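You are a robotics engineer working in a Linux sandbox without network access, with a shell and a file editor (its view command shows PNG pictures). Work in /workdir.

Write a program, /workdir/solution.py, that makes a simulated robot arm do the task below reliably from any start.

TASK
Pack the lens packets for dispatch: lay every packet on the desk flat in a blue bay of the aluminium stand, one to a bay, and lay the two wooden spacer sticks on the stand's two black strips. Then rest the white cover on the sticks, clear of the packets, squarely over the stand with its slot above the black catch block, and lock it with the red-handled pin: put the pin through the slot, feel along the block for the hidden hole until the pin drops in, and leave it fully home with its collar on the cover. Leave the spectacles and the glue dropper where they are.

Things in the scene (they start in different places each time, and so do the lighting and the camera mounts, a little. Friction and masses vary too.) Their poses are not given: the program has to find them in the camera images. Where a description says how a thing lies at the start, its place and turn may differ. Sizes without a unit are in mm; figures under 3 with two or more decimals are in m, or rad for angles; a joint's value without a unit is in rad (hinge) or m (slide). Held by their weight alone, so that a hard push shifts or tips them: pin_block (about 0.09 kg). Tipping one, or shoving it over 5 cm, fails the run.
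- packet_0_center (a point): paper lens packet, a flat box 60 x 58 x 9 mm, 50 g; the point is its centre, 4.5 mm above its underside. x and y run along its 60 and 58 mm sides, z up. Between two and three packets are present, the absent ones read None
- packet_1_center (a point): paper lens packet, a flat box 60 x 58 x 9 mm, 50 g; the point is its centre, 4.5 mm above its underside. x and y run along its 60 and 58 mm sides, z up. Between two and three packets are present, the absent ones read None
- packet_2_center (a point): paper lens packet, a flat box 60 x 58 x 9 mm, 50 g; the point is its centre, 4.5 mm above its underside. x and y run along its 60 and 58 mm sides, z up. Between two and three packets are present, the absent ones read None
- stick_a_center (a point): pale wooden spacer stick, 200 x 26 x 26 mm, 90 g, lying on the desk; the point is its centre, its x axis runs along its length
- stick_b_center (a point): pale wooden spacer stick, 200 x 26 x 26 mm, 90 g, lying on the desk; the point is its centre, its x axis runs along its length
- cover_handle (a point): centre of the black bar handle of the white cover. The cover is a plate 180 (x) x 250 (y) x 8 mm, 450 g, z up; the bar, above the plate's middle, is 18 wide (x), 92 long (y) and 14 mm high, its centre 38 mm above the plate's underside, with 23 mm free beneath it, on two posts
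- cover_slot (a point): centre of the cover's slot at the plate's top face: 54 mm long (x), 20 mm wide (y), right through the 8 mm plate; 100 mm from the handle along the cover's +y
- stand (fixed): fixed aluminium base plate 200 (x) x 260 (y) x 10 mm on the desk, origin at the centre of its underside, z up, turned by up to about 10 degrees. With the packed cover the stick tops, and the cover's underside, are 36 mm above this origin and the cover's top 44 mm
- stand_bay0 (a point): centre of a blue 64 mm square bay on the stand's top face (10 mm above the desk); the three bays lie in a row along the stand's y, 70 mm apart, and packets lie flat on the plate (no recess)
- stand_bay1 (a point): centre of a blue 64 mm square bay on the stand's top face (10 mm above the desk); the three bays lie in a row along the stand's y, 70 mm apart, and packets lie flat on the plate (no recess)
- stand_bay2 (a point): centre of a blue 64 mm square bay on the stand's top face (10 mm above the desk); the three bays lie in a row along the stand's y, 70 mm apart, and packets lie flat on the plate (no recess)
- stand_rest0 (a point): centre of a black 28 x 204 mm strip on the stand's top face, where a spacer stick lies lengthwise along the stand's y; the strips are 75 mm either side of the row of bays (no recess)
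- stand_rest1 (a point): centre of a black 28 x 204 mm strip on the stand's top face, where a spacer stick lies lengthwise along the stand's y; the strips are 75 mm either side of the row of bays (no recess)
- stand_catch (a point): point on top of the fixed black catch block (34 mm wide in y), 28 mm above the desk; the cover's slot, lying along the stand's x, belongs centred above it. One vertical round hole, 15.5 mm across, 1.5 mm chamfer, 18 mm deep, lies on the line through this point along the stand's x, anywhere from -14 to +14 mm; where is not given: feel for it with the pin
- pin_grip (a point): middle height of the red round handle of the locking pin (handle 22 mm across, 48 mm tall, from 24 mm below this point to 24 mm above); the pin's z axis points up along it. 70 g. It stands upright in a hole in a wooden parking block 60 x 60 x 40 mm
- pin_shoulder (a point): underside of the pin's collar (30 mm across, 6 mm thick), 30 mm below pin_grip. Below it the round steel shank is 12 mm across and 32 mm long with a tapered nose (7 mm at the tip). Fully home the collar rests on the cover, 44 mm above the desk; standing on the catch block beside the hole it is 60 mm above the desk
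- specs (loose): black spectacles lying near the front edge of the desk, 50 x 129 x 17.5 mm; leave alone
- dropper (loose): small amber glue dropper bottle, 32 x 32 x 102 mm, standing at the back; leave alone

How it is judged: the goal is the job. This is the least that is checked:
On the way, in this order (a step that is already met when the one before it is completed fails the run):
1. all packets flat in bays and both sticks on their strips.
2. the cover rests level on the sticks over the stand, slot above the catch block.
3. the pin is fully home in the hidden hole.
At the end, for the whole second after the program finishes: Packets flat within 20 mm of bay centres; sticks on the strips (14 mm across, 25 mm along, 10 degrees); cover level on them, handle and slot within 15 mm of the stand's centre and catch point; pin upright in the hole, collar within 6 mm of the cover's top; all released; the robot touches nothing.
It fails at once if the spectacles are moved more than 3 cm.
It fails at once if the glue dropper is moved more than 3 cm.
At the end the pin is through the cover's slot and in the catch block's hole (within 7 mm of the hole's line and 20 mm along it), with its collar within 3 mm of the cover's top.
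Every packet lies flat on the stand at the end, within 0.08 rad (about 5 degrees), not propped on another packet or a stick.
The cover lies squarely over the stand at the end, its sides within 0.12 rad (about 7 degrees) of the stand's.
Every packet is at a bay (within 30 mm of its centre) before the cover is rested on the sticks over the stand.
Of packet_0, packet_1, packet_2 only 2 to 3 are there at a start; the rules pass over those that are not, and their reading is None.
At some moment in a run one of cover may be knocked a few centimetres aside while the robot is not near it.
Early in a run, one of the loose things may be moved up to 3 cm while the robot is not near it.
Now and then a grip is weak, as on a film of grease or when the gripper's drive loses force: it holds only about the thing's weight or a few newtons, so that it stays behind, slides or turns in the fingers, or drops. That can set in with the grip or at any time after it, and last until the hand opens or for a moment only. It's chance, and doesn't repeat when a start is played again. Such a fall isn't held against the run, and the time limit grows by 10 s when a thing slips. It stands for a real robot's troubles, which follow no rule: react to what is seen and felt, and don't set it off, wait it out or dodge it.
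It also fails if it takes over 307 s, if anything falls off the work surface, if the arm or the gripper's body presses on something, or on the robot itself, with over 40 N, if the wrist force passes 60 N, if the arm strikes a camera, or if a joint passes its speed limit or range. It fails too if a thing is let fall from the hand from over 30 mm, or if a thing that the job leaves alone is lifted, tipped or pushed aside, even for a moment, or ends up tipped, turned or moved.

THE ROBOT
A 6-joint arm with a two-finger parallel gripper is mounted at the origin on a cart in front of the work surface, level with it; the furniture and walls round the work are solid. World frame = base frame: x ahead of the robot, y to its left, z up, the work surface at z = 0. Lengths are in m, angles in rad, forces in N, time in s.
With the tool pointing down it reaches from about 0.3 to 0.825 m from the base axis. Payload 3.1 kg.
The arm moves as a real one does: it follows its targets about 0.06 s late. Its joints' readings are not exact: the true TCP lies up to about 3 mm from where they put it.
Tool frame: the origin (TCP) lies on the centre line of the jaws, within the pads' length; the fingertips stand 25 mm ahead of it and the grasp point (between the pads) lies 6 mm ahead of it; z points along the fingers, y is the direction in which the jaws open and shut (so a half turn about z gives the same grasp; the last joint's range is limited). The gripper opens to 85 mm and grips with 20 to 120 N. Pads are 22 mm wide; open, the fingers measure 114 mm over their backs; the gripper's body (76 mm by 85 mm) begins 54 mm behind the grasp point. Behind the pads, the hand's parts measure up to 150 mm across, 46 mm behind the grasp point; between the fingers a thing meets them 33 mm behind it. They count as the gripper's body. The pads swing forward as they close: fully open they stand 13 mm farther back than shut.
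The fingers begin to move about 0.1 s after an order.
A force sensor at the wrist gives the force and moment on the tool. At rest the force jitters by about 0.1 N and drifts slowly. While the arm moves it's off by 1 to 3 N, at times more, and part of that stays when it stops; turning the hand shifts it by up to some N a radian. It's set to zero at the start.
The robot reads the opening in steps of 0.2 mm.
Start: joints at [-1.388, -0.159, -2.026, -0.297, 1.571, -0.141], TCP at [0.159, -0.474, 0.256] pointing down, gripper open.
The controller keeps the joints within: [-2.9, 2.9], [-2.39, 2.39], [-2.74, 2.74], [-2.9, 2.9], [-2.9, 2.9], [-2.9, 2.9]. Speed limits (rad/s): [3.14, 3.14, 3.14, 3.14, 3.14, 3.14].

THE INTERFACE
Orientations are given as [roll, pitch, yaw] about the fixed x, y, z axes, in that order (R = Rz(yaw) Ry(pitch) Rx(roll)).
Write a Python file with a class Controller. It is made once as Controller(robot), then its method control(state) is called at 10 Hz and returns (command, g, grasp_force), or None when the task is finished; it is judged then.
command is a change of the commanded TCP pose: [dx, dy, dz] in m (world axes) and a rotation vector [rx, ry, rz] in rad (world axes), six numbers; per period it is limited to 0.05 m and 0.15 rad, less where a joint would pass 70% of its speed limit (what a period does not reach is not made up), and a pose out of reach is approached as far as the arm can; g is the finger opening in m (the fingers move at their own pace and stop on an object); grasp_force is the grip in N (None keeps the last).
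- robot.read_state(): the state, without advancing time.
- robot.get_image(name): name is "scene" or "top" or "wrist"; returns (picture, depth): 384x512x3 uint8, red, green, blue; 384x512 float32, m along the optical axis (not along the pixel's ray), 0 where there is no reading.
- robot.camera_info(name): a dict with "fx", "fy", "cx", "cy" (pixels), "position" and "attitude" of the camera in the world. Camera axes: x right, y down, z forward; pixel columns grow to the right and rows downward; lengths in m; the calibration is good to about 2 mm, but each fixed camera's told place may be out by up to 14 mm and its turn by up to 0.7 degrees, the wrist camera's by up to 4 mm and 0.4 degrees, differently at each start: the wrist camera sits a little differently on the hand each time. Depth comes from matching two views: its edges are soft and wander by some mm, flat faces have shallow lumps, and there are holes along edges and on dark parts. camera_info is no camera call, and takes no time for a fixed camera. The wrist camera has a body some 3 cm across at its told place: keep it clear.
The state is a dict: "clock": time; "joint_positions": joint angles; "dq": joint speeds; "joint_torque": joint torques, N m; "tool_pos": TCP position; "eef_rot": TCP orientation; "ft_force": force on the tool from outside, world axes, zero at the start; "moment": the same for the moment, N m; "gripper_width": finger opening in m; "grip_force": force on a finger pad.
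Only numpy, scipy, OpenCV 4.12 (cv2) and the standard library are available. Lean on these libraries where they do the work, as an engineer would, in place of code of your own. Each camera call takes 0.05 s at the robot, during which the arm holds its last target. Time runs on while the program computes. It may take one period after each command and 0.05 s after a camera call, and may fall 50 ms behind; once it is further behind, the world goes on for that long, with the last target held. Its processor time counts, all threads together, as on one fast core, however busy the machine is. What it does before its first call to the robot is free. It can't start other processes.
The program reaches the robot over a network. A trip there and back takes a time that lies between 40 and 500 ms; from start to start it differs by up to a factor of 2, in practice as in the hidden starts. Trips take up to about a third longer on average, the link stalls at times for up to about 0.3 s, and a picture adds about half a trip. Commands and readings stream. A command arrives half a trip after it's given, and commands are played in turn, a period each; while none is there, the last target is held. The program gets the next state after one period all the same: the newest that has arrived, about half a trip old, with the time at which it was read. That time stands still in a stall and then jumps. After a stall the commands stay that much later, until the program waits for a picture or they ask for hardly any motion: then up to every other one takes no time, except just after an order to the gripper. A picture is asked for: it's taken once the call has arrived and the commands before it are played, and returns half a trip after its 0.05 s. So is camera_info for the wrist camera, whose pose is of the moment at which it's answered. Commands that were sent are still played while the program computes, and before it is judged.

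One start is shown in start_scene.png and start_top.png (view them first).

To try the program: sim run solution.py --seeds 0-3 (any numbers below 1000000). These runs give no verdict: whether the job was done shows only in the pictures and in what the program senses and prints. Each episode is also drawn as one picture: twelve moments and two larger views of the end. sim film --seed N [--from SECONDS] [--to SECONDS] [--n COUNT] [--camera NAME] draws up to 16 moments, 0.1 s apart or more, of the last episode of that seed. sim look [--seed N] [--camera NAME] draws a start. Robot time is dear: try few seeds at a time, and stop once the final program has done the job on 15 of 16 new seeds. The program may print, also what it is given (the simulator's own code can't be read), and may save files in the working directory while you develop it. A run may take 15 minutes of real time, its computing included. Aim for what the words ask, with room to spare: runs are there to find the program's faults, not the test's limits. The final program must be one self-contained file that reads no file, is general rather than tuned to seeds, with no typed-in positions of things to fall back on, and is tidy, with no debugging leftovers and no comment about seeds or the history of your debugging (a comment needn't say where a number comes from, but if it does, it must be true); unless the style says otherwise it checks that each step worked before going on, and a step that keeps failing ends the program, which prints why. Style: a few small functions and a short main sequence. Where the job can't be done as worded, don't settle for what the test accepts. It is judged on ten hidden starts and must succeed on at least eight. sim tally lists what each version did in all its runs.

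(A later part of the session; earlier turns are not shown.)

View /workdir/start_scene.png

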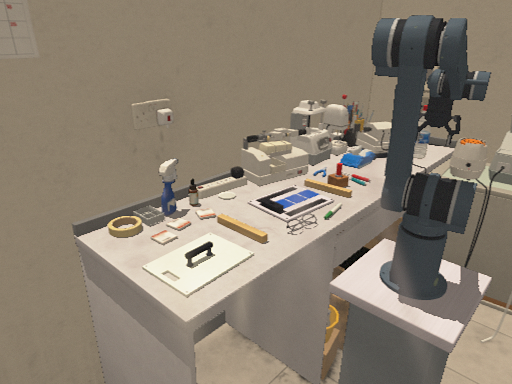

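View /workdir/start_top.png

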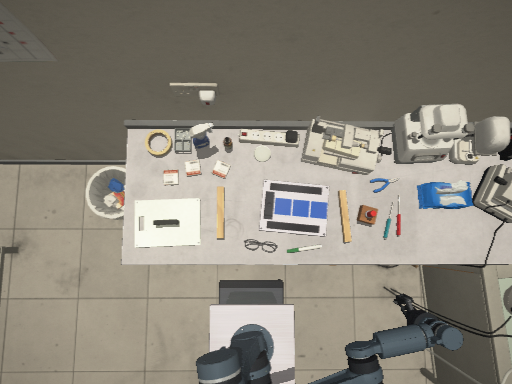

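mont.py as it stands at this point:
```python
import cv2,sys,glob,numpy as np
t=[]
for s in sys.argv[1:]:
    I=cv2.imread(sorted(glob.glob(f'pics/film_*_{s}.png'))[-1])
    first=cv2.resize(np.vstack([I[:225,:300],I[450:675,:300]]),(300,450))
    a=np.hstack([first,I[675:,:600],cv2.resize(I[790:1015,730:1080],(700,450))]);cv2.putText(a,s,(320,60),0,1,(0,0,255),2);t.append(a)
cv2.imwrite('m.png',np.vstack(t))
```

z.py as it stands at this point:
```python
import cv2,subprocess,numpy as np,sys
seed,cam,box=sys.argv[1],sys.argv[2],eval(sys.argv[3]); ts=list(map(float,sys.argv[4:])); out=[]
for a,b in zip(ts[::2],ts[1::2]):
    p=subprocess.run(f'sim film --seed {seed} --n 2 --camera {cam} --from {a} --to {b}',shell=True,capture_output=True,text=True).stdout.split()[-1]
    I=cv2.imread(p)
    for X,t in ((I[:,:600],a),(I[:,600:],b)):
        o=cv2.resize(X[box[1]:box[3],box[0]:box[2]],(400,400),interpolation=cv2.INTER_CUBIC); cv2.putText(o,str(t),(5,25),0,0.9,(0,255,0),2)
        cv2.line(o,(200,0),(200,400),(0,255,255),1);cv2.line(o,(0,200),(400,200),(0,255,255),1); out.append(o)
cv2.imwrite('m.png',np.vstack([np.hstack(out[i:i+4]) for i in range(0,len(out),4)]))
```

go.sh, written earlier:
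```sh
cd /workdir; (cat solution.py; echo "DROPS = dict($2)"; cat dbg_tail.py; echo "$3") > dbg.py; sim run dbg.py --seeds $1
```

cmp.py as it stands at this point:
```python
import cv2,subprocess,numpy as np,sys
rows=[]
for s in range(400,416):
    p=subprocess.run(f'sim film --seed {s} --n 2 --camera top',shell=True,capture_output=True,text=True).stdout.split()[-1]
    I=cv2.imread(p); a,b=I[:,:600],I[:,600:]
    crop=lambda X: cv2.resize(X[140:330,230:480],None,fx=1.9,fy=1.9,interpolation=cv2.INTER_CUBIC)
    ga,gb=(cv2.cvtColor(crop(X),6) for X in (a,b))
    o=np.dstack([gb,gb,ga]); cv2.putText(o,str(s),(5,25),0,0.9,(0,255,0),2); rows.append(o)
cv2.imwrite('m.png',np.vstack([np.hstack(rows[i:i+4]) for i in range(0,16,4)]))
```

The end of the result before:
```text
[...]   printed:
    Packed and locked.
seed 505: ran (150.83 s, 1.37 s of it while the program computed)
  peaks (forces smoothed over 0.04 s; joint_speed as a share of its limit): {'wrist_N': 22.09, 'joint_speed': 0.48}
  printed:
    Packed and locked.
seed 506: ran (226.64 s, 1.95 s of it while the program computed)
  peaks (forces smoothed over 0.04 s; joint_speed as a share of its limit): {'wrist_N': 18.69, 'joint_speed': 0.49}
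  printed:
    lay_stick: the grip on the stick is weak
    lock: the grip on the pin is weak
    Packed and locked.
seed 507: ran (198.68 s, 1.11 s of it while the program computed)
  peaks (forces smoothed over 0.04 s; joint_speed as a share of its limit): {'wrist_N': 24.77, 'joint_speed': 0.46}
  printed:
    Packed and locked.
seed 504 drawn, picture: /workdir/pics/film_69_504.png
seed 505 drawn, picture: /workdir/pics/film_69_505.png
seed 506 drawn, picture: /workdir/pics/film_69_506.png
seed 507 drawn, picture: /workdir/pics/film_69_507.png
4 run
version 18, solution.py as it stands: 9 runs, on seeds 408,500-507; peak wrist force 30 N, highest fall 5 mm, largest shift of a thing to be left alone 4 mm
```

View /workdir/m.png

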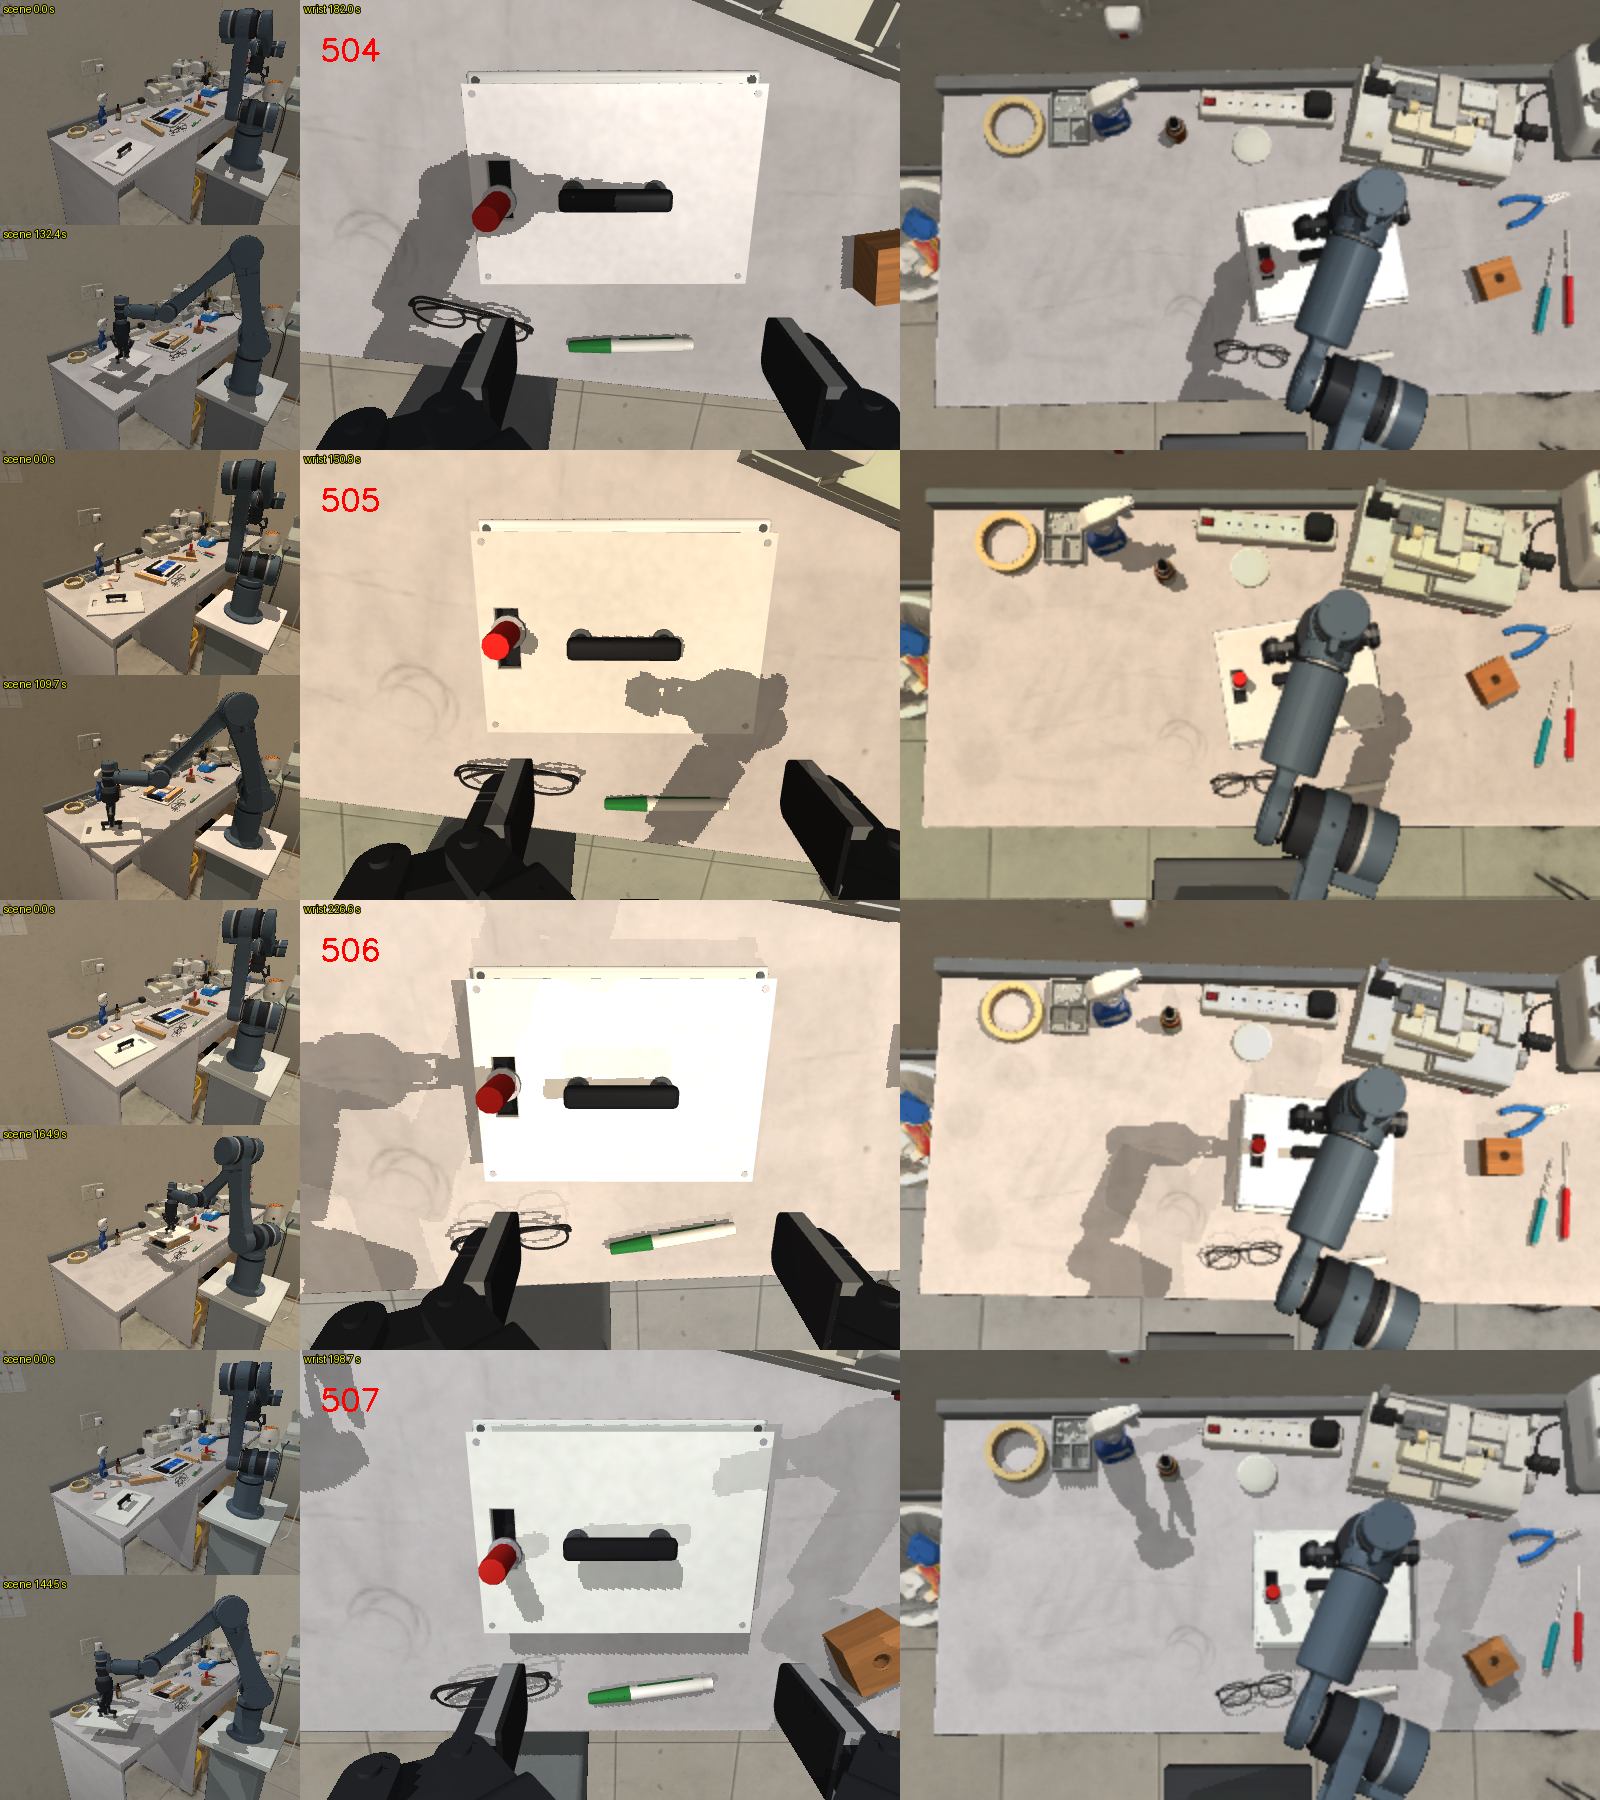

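```bash
cd /workdir; sim run solution.py --seeds 508-511; sim tally | tail -1; python3 mont.py 508 509 510 511
```

View /workdir/m.png

```text
seed 508: ran (203.79 s, 1.68 s of it while the program computed)
  peaks (forces smoothed over 0.04 s; joint_speed as a share of its limit): {'wrist_N': 20.78, 'joint_speed': 0.5}
  printed:
    lay_stick: the thing slipped out of the hand
    Packed and locked.
seed 509: ran (187.72 s, 1.26 s of it while the program computed)
  peaks (forces smoothed over 0.04 s; joint_speed as a share of its limit): {'wrist_N': 27.06, 'joint_speed': 0.49}
  printed:
    Packed and locked.
seed 510: ran (173.37 s, 1.53 s of it while the program computed)
  peaks (forces smoothed over 0.04 s; joint_speed as a share of its limit): {'wrist_N': 22.21, 'joint_speed': 0.5}
  printed:
    Packed and locked.
seed 511: ran (172.8 s, 2.01 s of it while the program computed)
  peaks (forces smoothed over 0.04 s; joint_speed as a share of its limit): {'wrist_N': 26.66, 'joint_speed': 0.49}
  printed:
    Packed and locked.
seed 508 drawn, picture: /workdir/pics/film_73_508.png
seed 509 drawn, picture: /workdir/pics/film_73_509.png
seed 510 drawn, picture: /workdir/pics/film_73_510.png
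seed 511 drawn, picture: /workdir/pics/film_73_511.png
4 run
version 18, solution.py as it stands: 13 runs, on seeds 408,500-511; peak wrist force 30 N, highest fall 5 mm, largest shift of a thing to be left alone 4 mm
```

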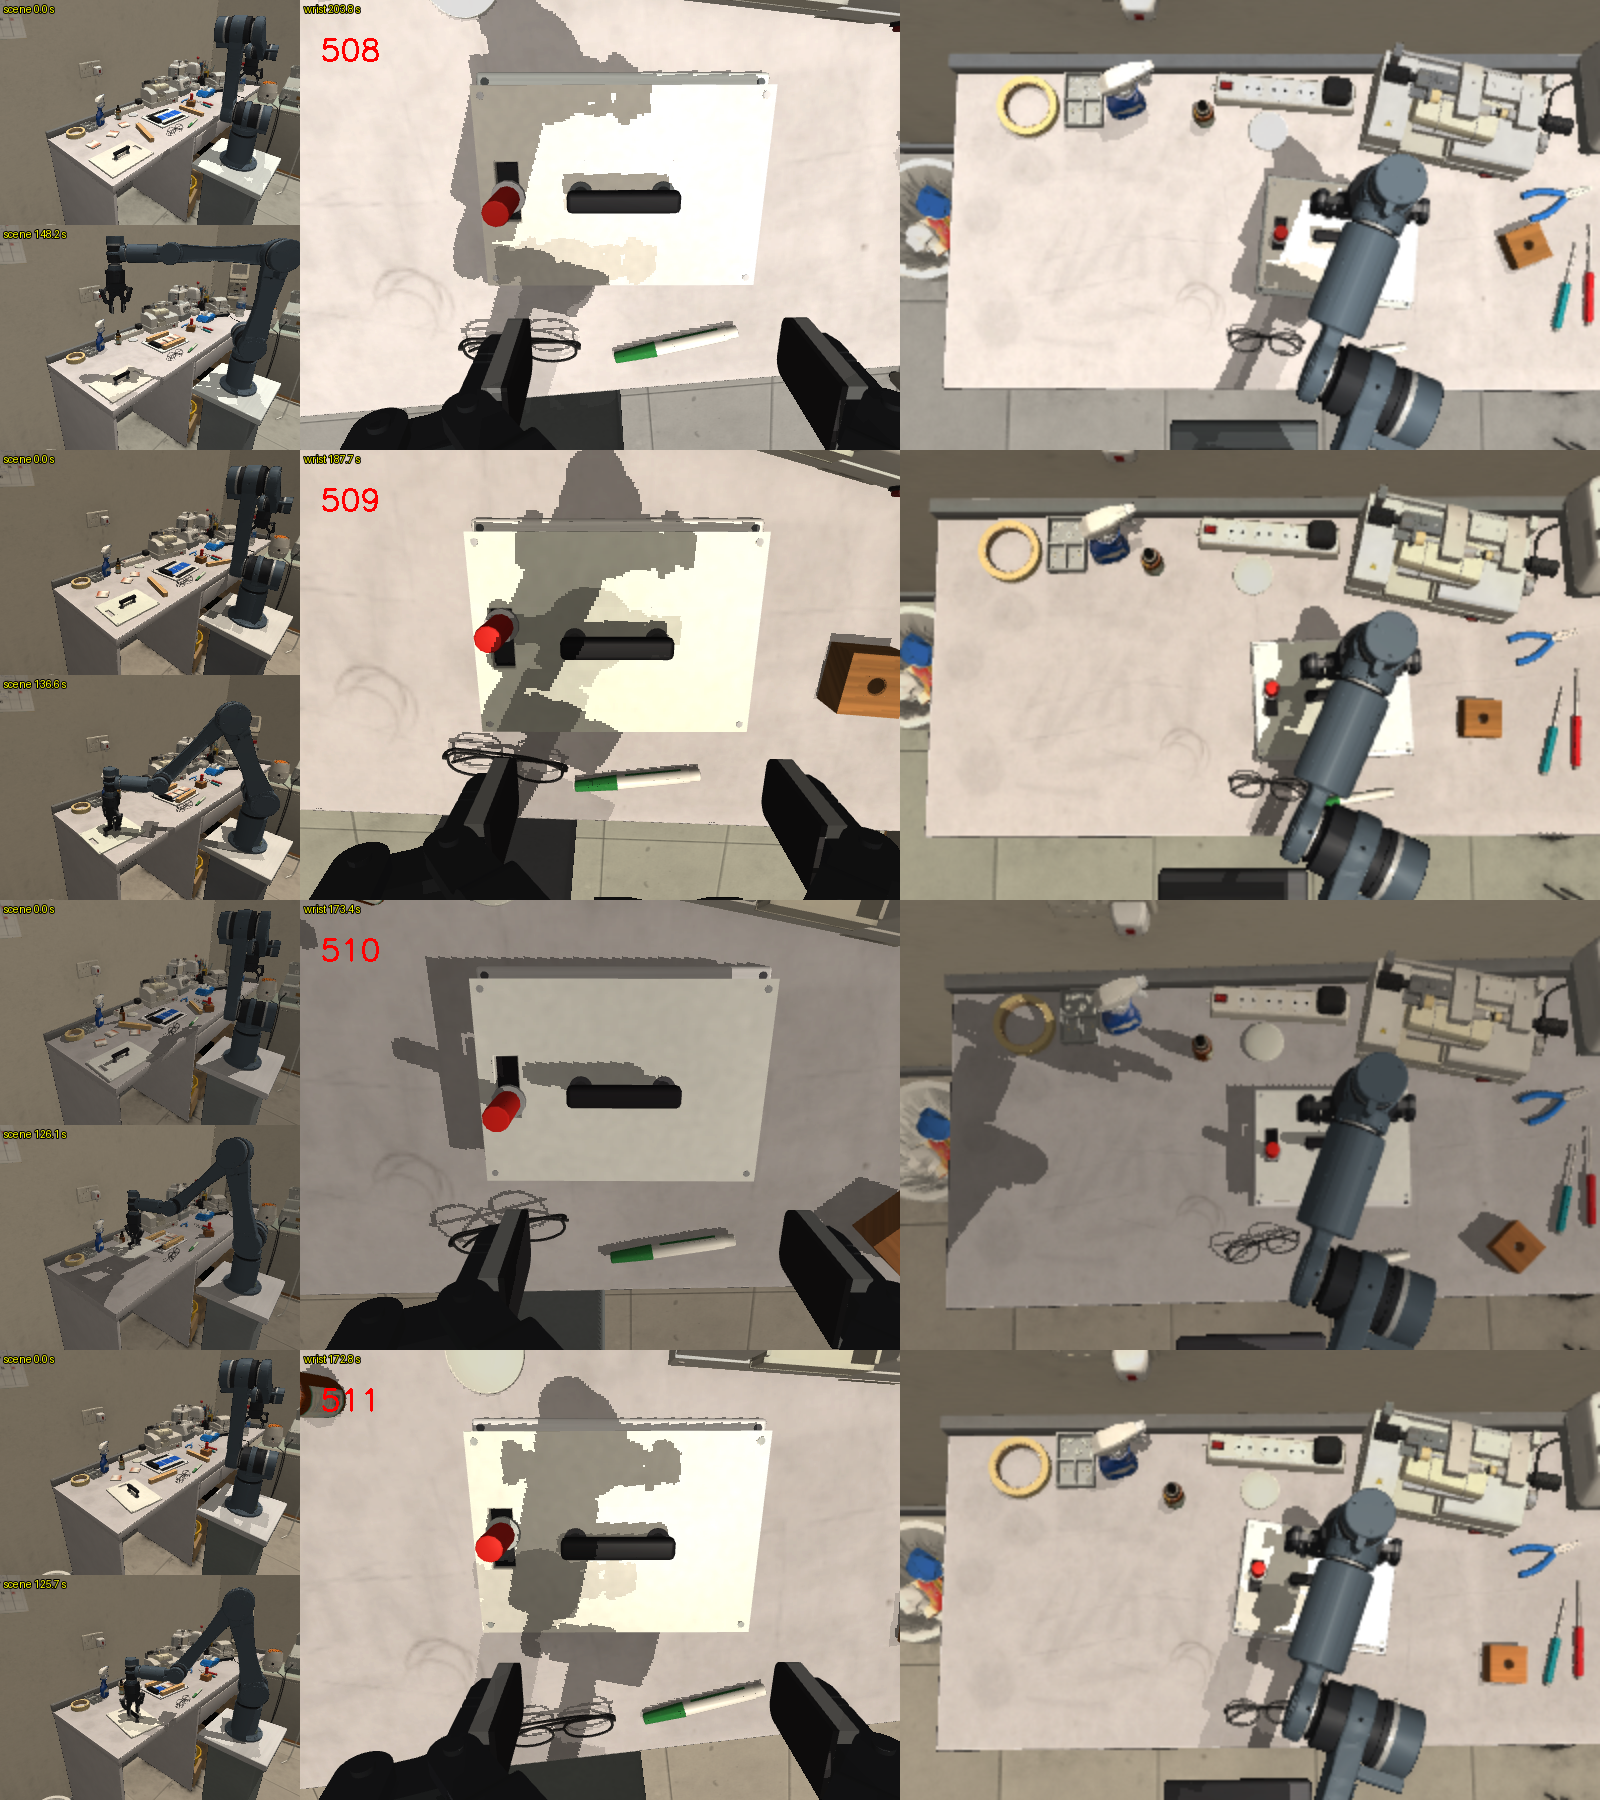

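```bash
cd /workdir; sim run solution.py --seeds 512-515; sim tally | tail -1; python3 mont.py 512 513 514 515; cp m.png m1.png; sed -i 's/range(400,416)/range(500,516)/' cmp.py; python3 cmp.py
```

View /workdir/m1.png

View /workdir/m.png

```text
seed 512: ran (189.52 s, 1.32 s of it while the program computed)
  peaks (forces smoothed over 0.04 s; joint_speed as a share of its limit): {'wrist_N': 26.01, 'joint_speed': 0.5}
  printed:
    Packed and locked.
seed 513: ran (182.67 s, 2.2 s of it while the program computed)
  peaks (forces smoothed over 0.04 s; joint_speed as a share of its limit): {'wrist_N': 22.35, 'joint_speed': 0.48}
  printed:
    pack_packet: the grip on the packet is weak
    Packed and locked.
seed 514: ran (158.77 s, 1.52 s of it while the program computed)
  peaks (forces smoothed over 0.04 s; joint_speed as a share of its limit): {'wrist_N': 23.23, 'joint_speed': 0.44}
  printed:
    Packed and locked.
seed 515: ran (188.52 s, 2.12 s of it while the program computed)
  peaks (forces smoothed over 0.04 s; joint_speed as a share of its limit): {'wrist_N': 23.32, 'joint_speed': 0.49}
  printed:
    lay_stick: the thing slipped out of the hand
    Packed and locked.
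seed 512 drawn, picture: /workdir/pics/film_77_512.png
seed 513 drawn, picture: /workdir/pics/film_77_513.png
seed 514 drawn, picture: /workdir/pics/film_77_514.png
seed 515 drawn, picture: /workdir/pics/film_77_515.png
4 run
version 18, solution.py as it stands: 17 runs, on seeds 408,500-515; peak wrist force 30 N, highest fall 24 mm, largest shift of a thing to be left alone 4 mm
```

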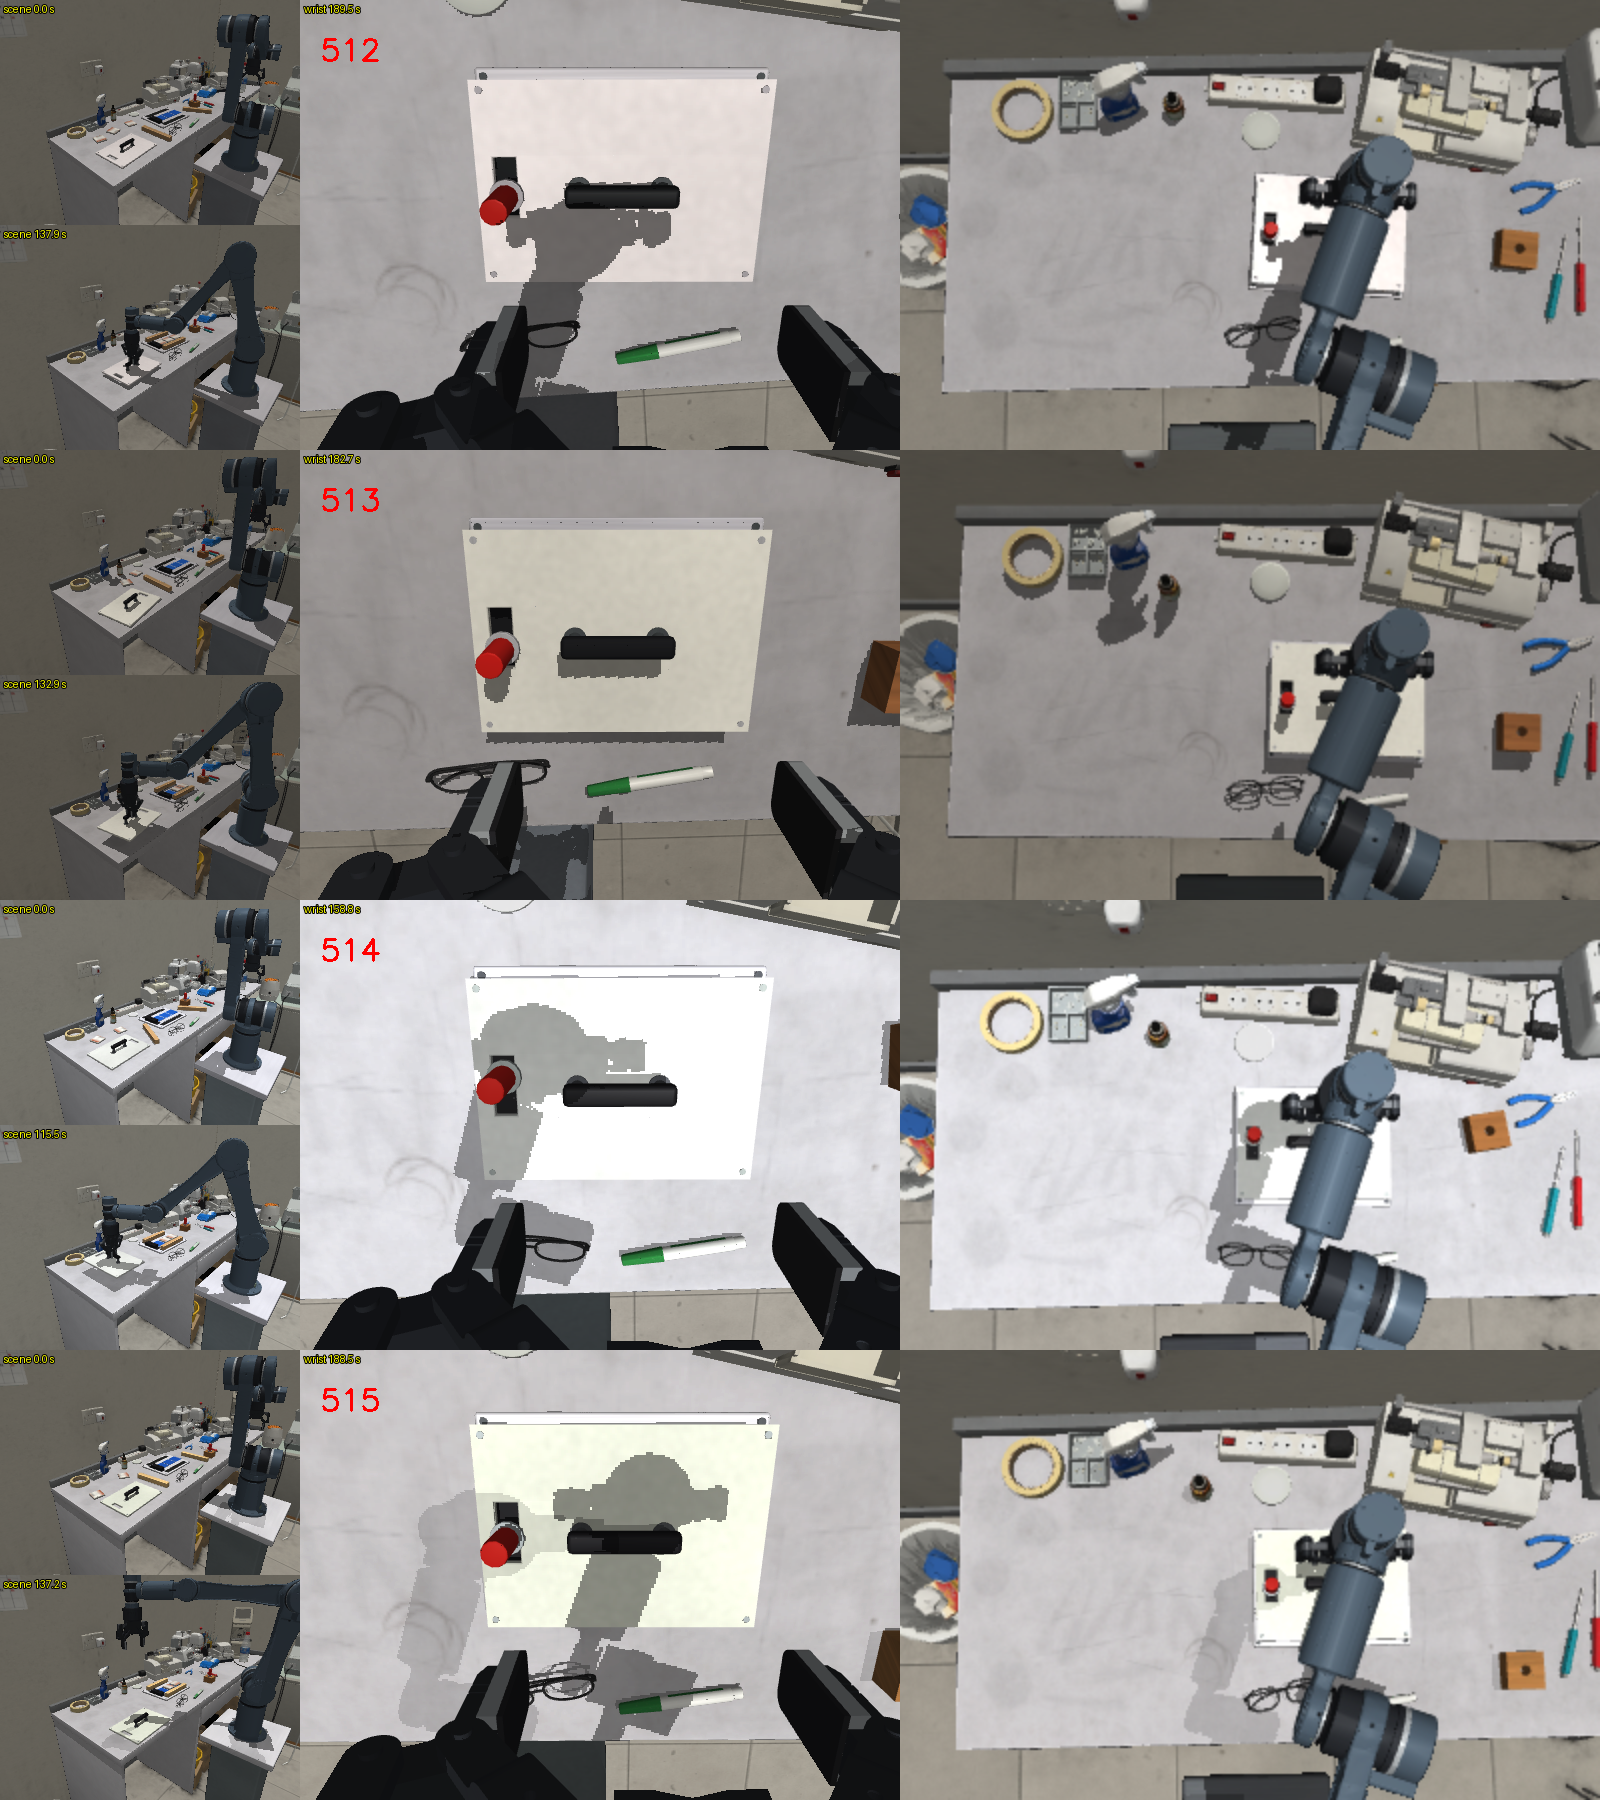

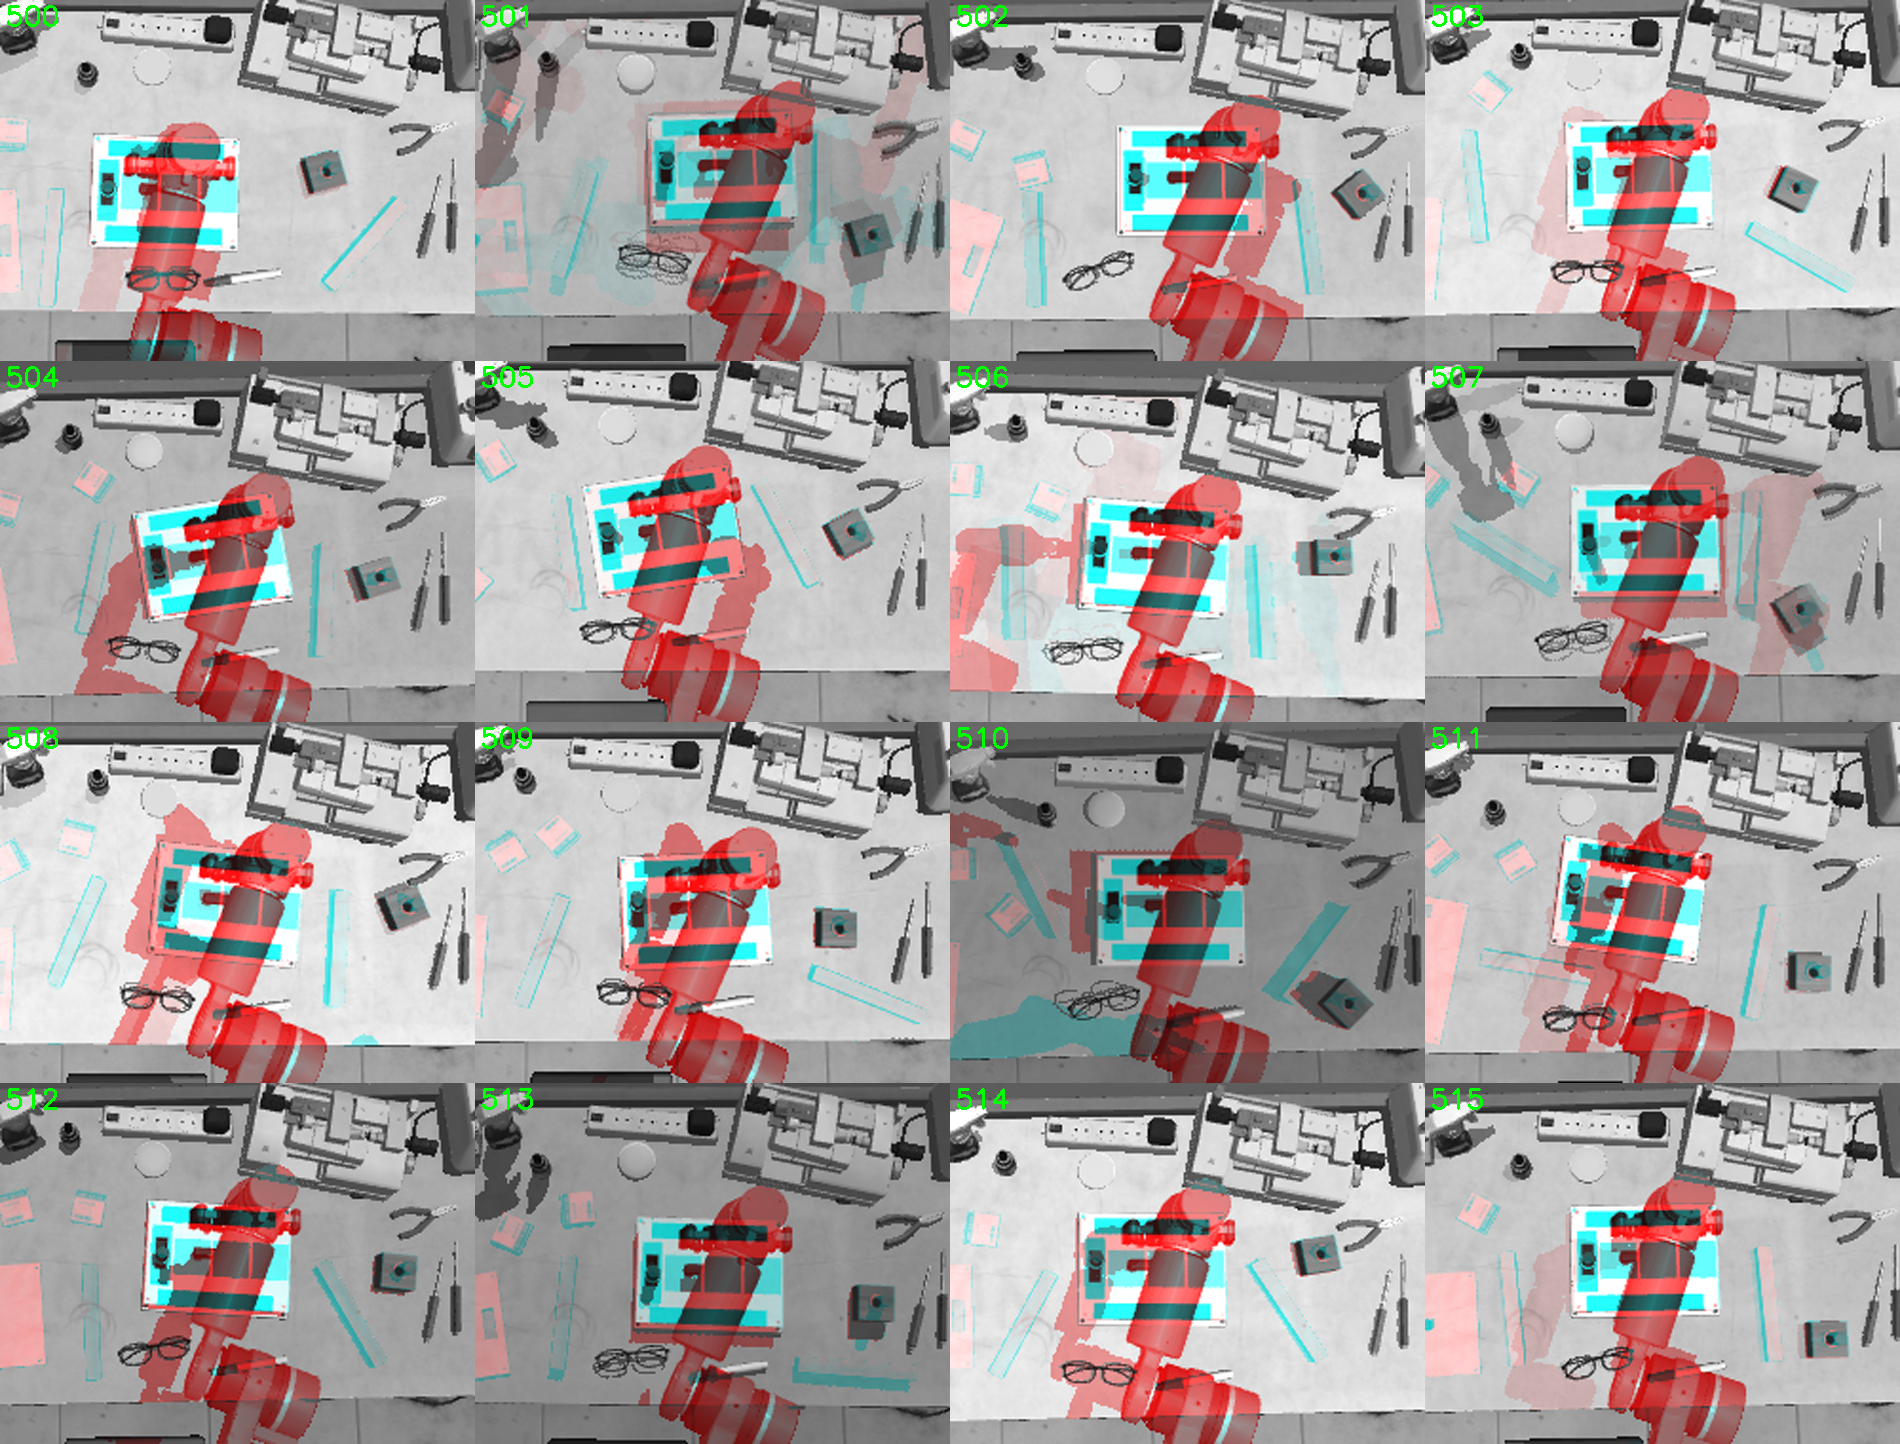

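```bash
cd /workdir; a=$(sim film --seed 515 --from 55 --to 115 --n 16 --camera scene | awk '{print $NF}'); b=$(sim film --seed 513 --from 25 --to 70 --n 16 --camera scene| awk '{print $NF}'); cp $a m.png; cp $b m1.png
```

View /workdir/m.png

View /workdir/m1.png

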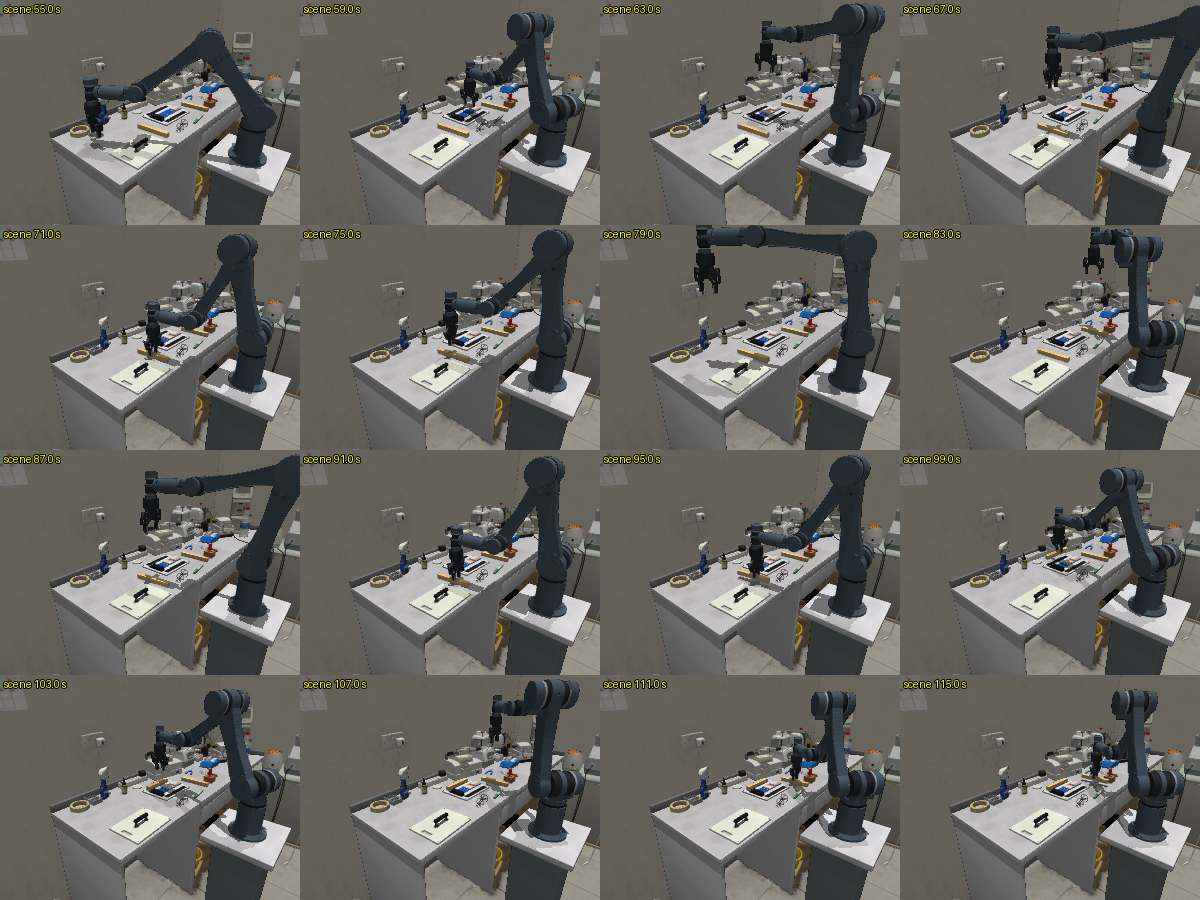

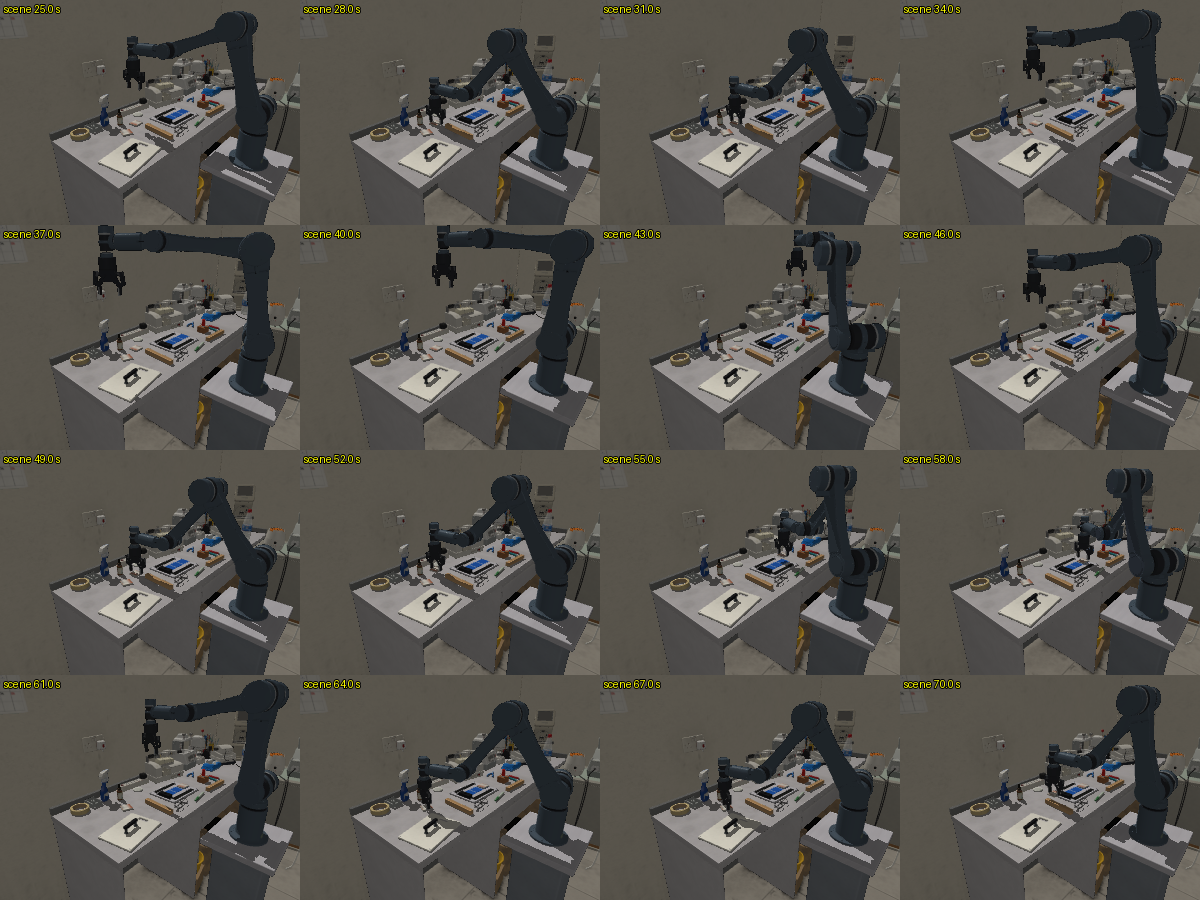

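```bash
cd /workdir; python3 z.py 515 scene "(255,195,355,295)" 73.4 73.7 74 74.2 74.4 74.6 74.8 75; cp m.png m1.png; python3 z.py 513 scene "(225,180,325,280)" 29.6 30 30.3 30.6 30.9 31.3 31.8 32.4; python3 -c "
import cv2,numpy as np; cv2.imwrite('m.png',np.vstack([cv2.imread('m1.png'),cv2.convertScaleAbs(cv2.imread('m.png'),alpha=1.6)]))"
```

View /workdir/m.png

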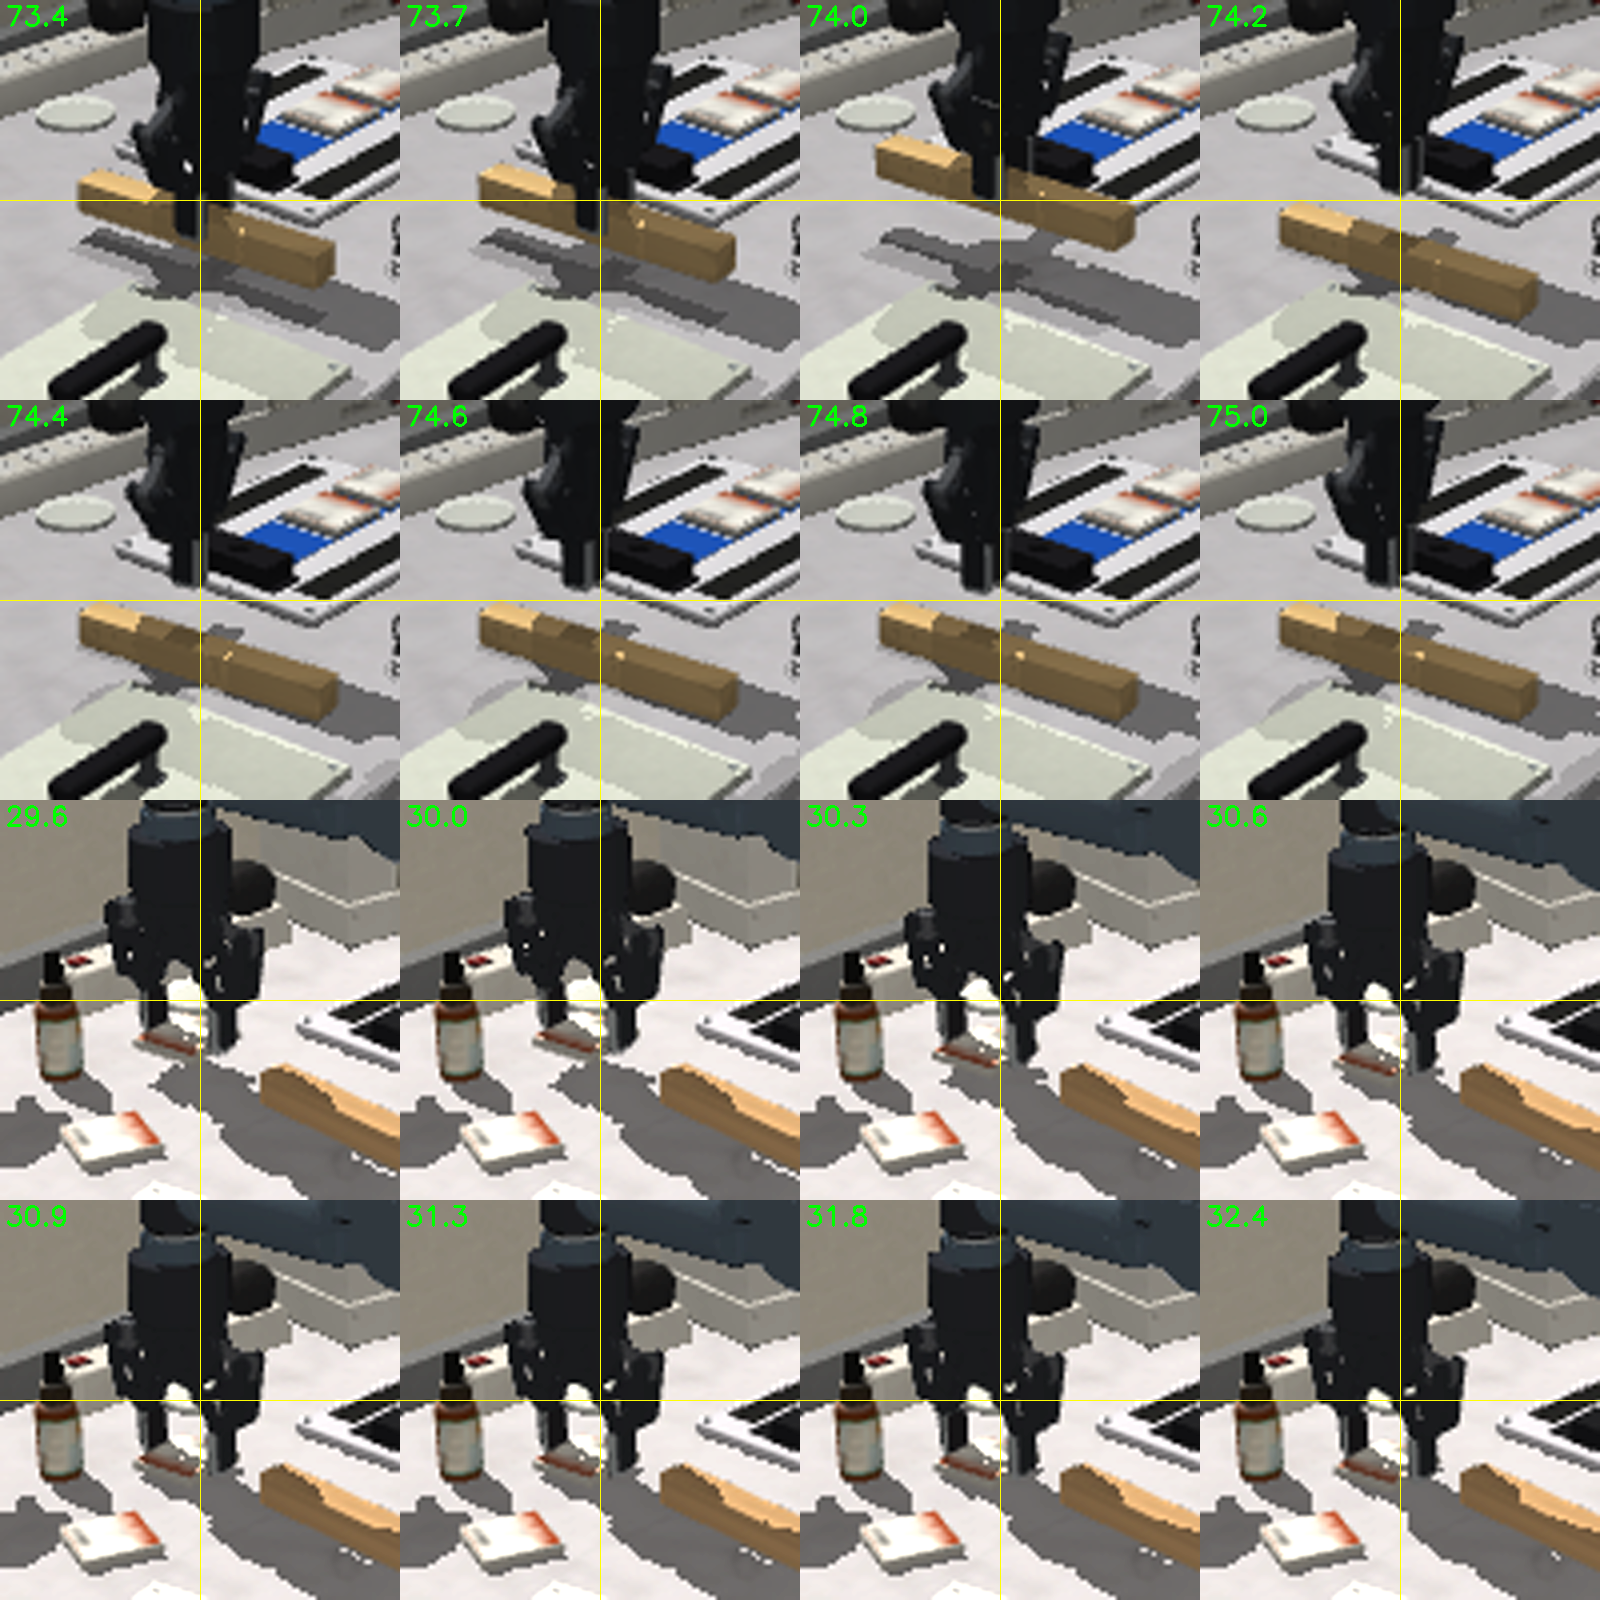

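```bash
cd /workdir; rm -rf a.py b.py c.py e.py f.py g.py h.py v.py z.py cmp.py dbg.py dbg_tail.py go.sh mont.py probe.py probe2.py m.png m1.png p301.png d __pycache__; md5sum solution.py; wc -l solution.py; ls; sim tally | tail -1
```

```text
a78f99797ede5d0f77f47489949b7675  solution.py
841 solution.py
pics
solution.py
start_scene.png
start_top.png
version 18, solution.py as it stands: 17 runs, on seeds 408,500-515; peak wrist force 30 N, highest fall 24 mm, largest shift of a thing to be left alone 4 mm
```

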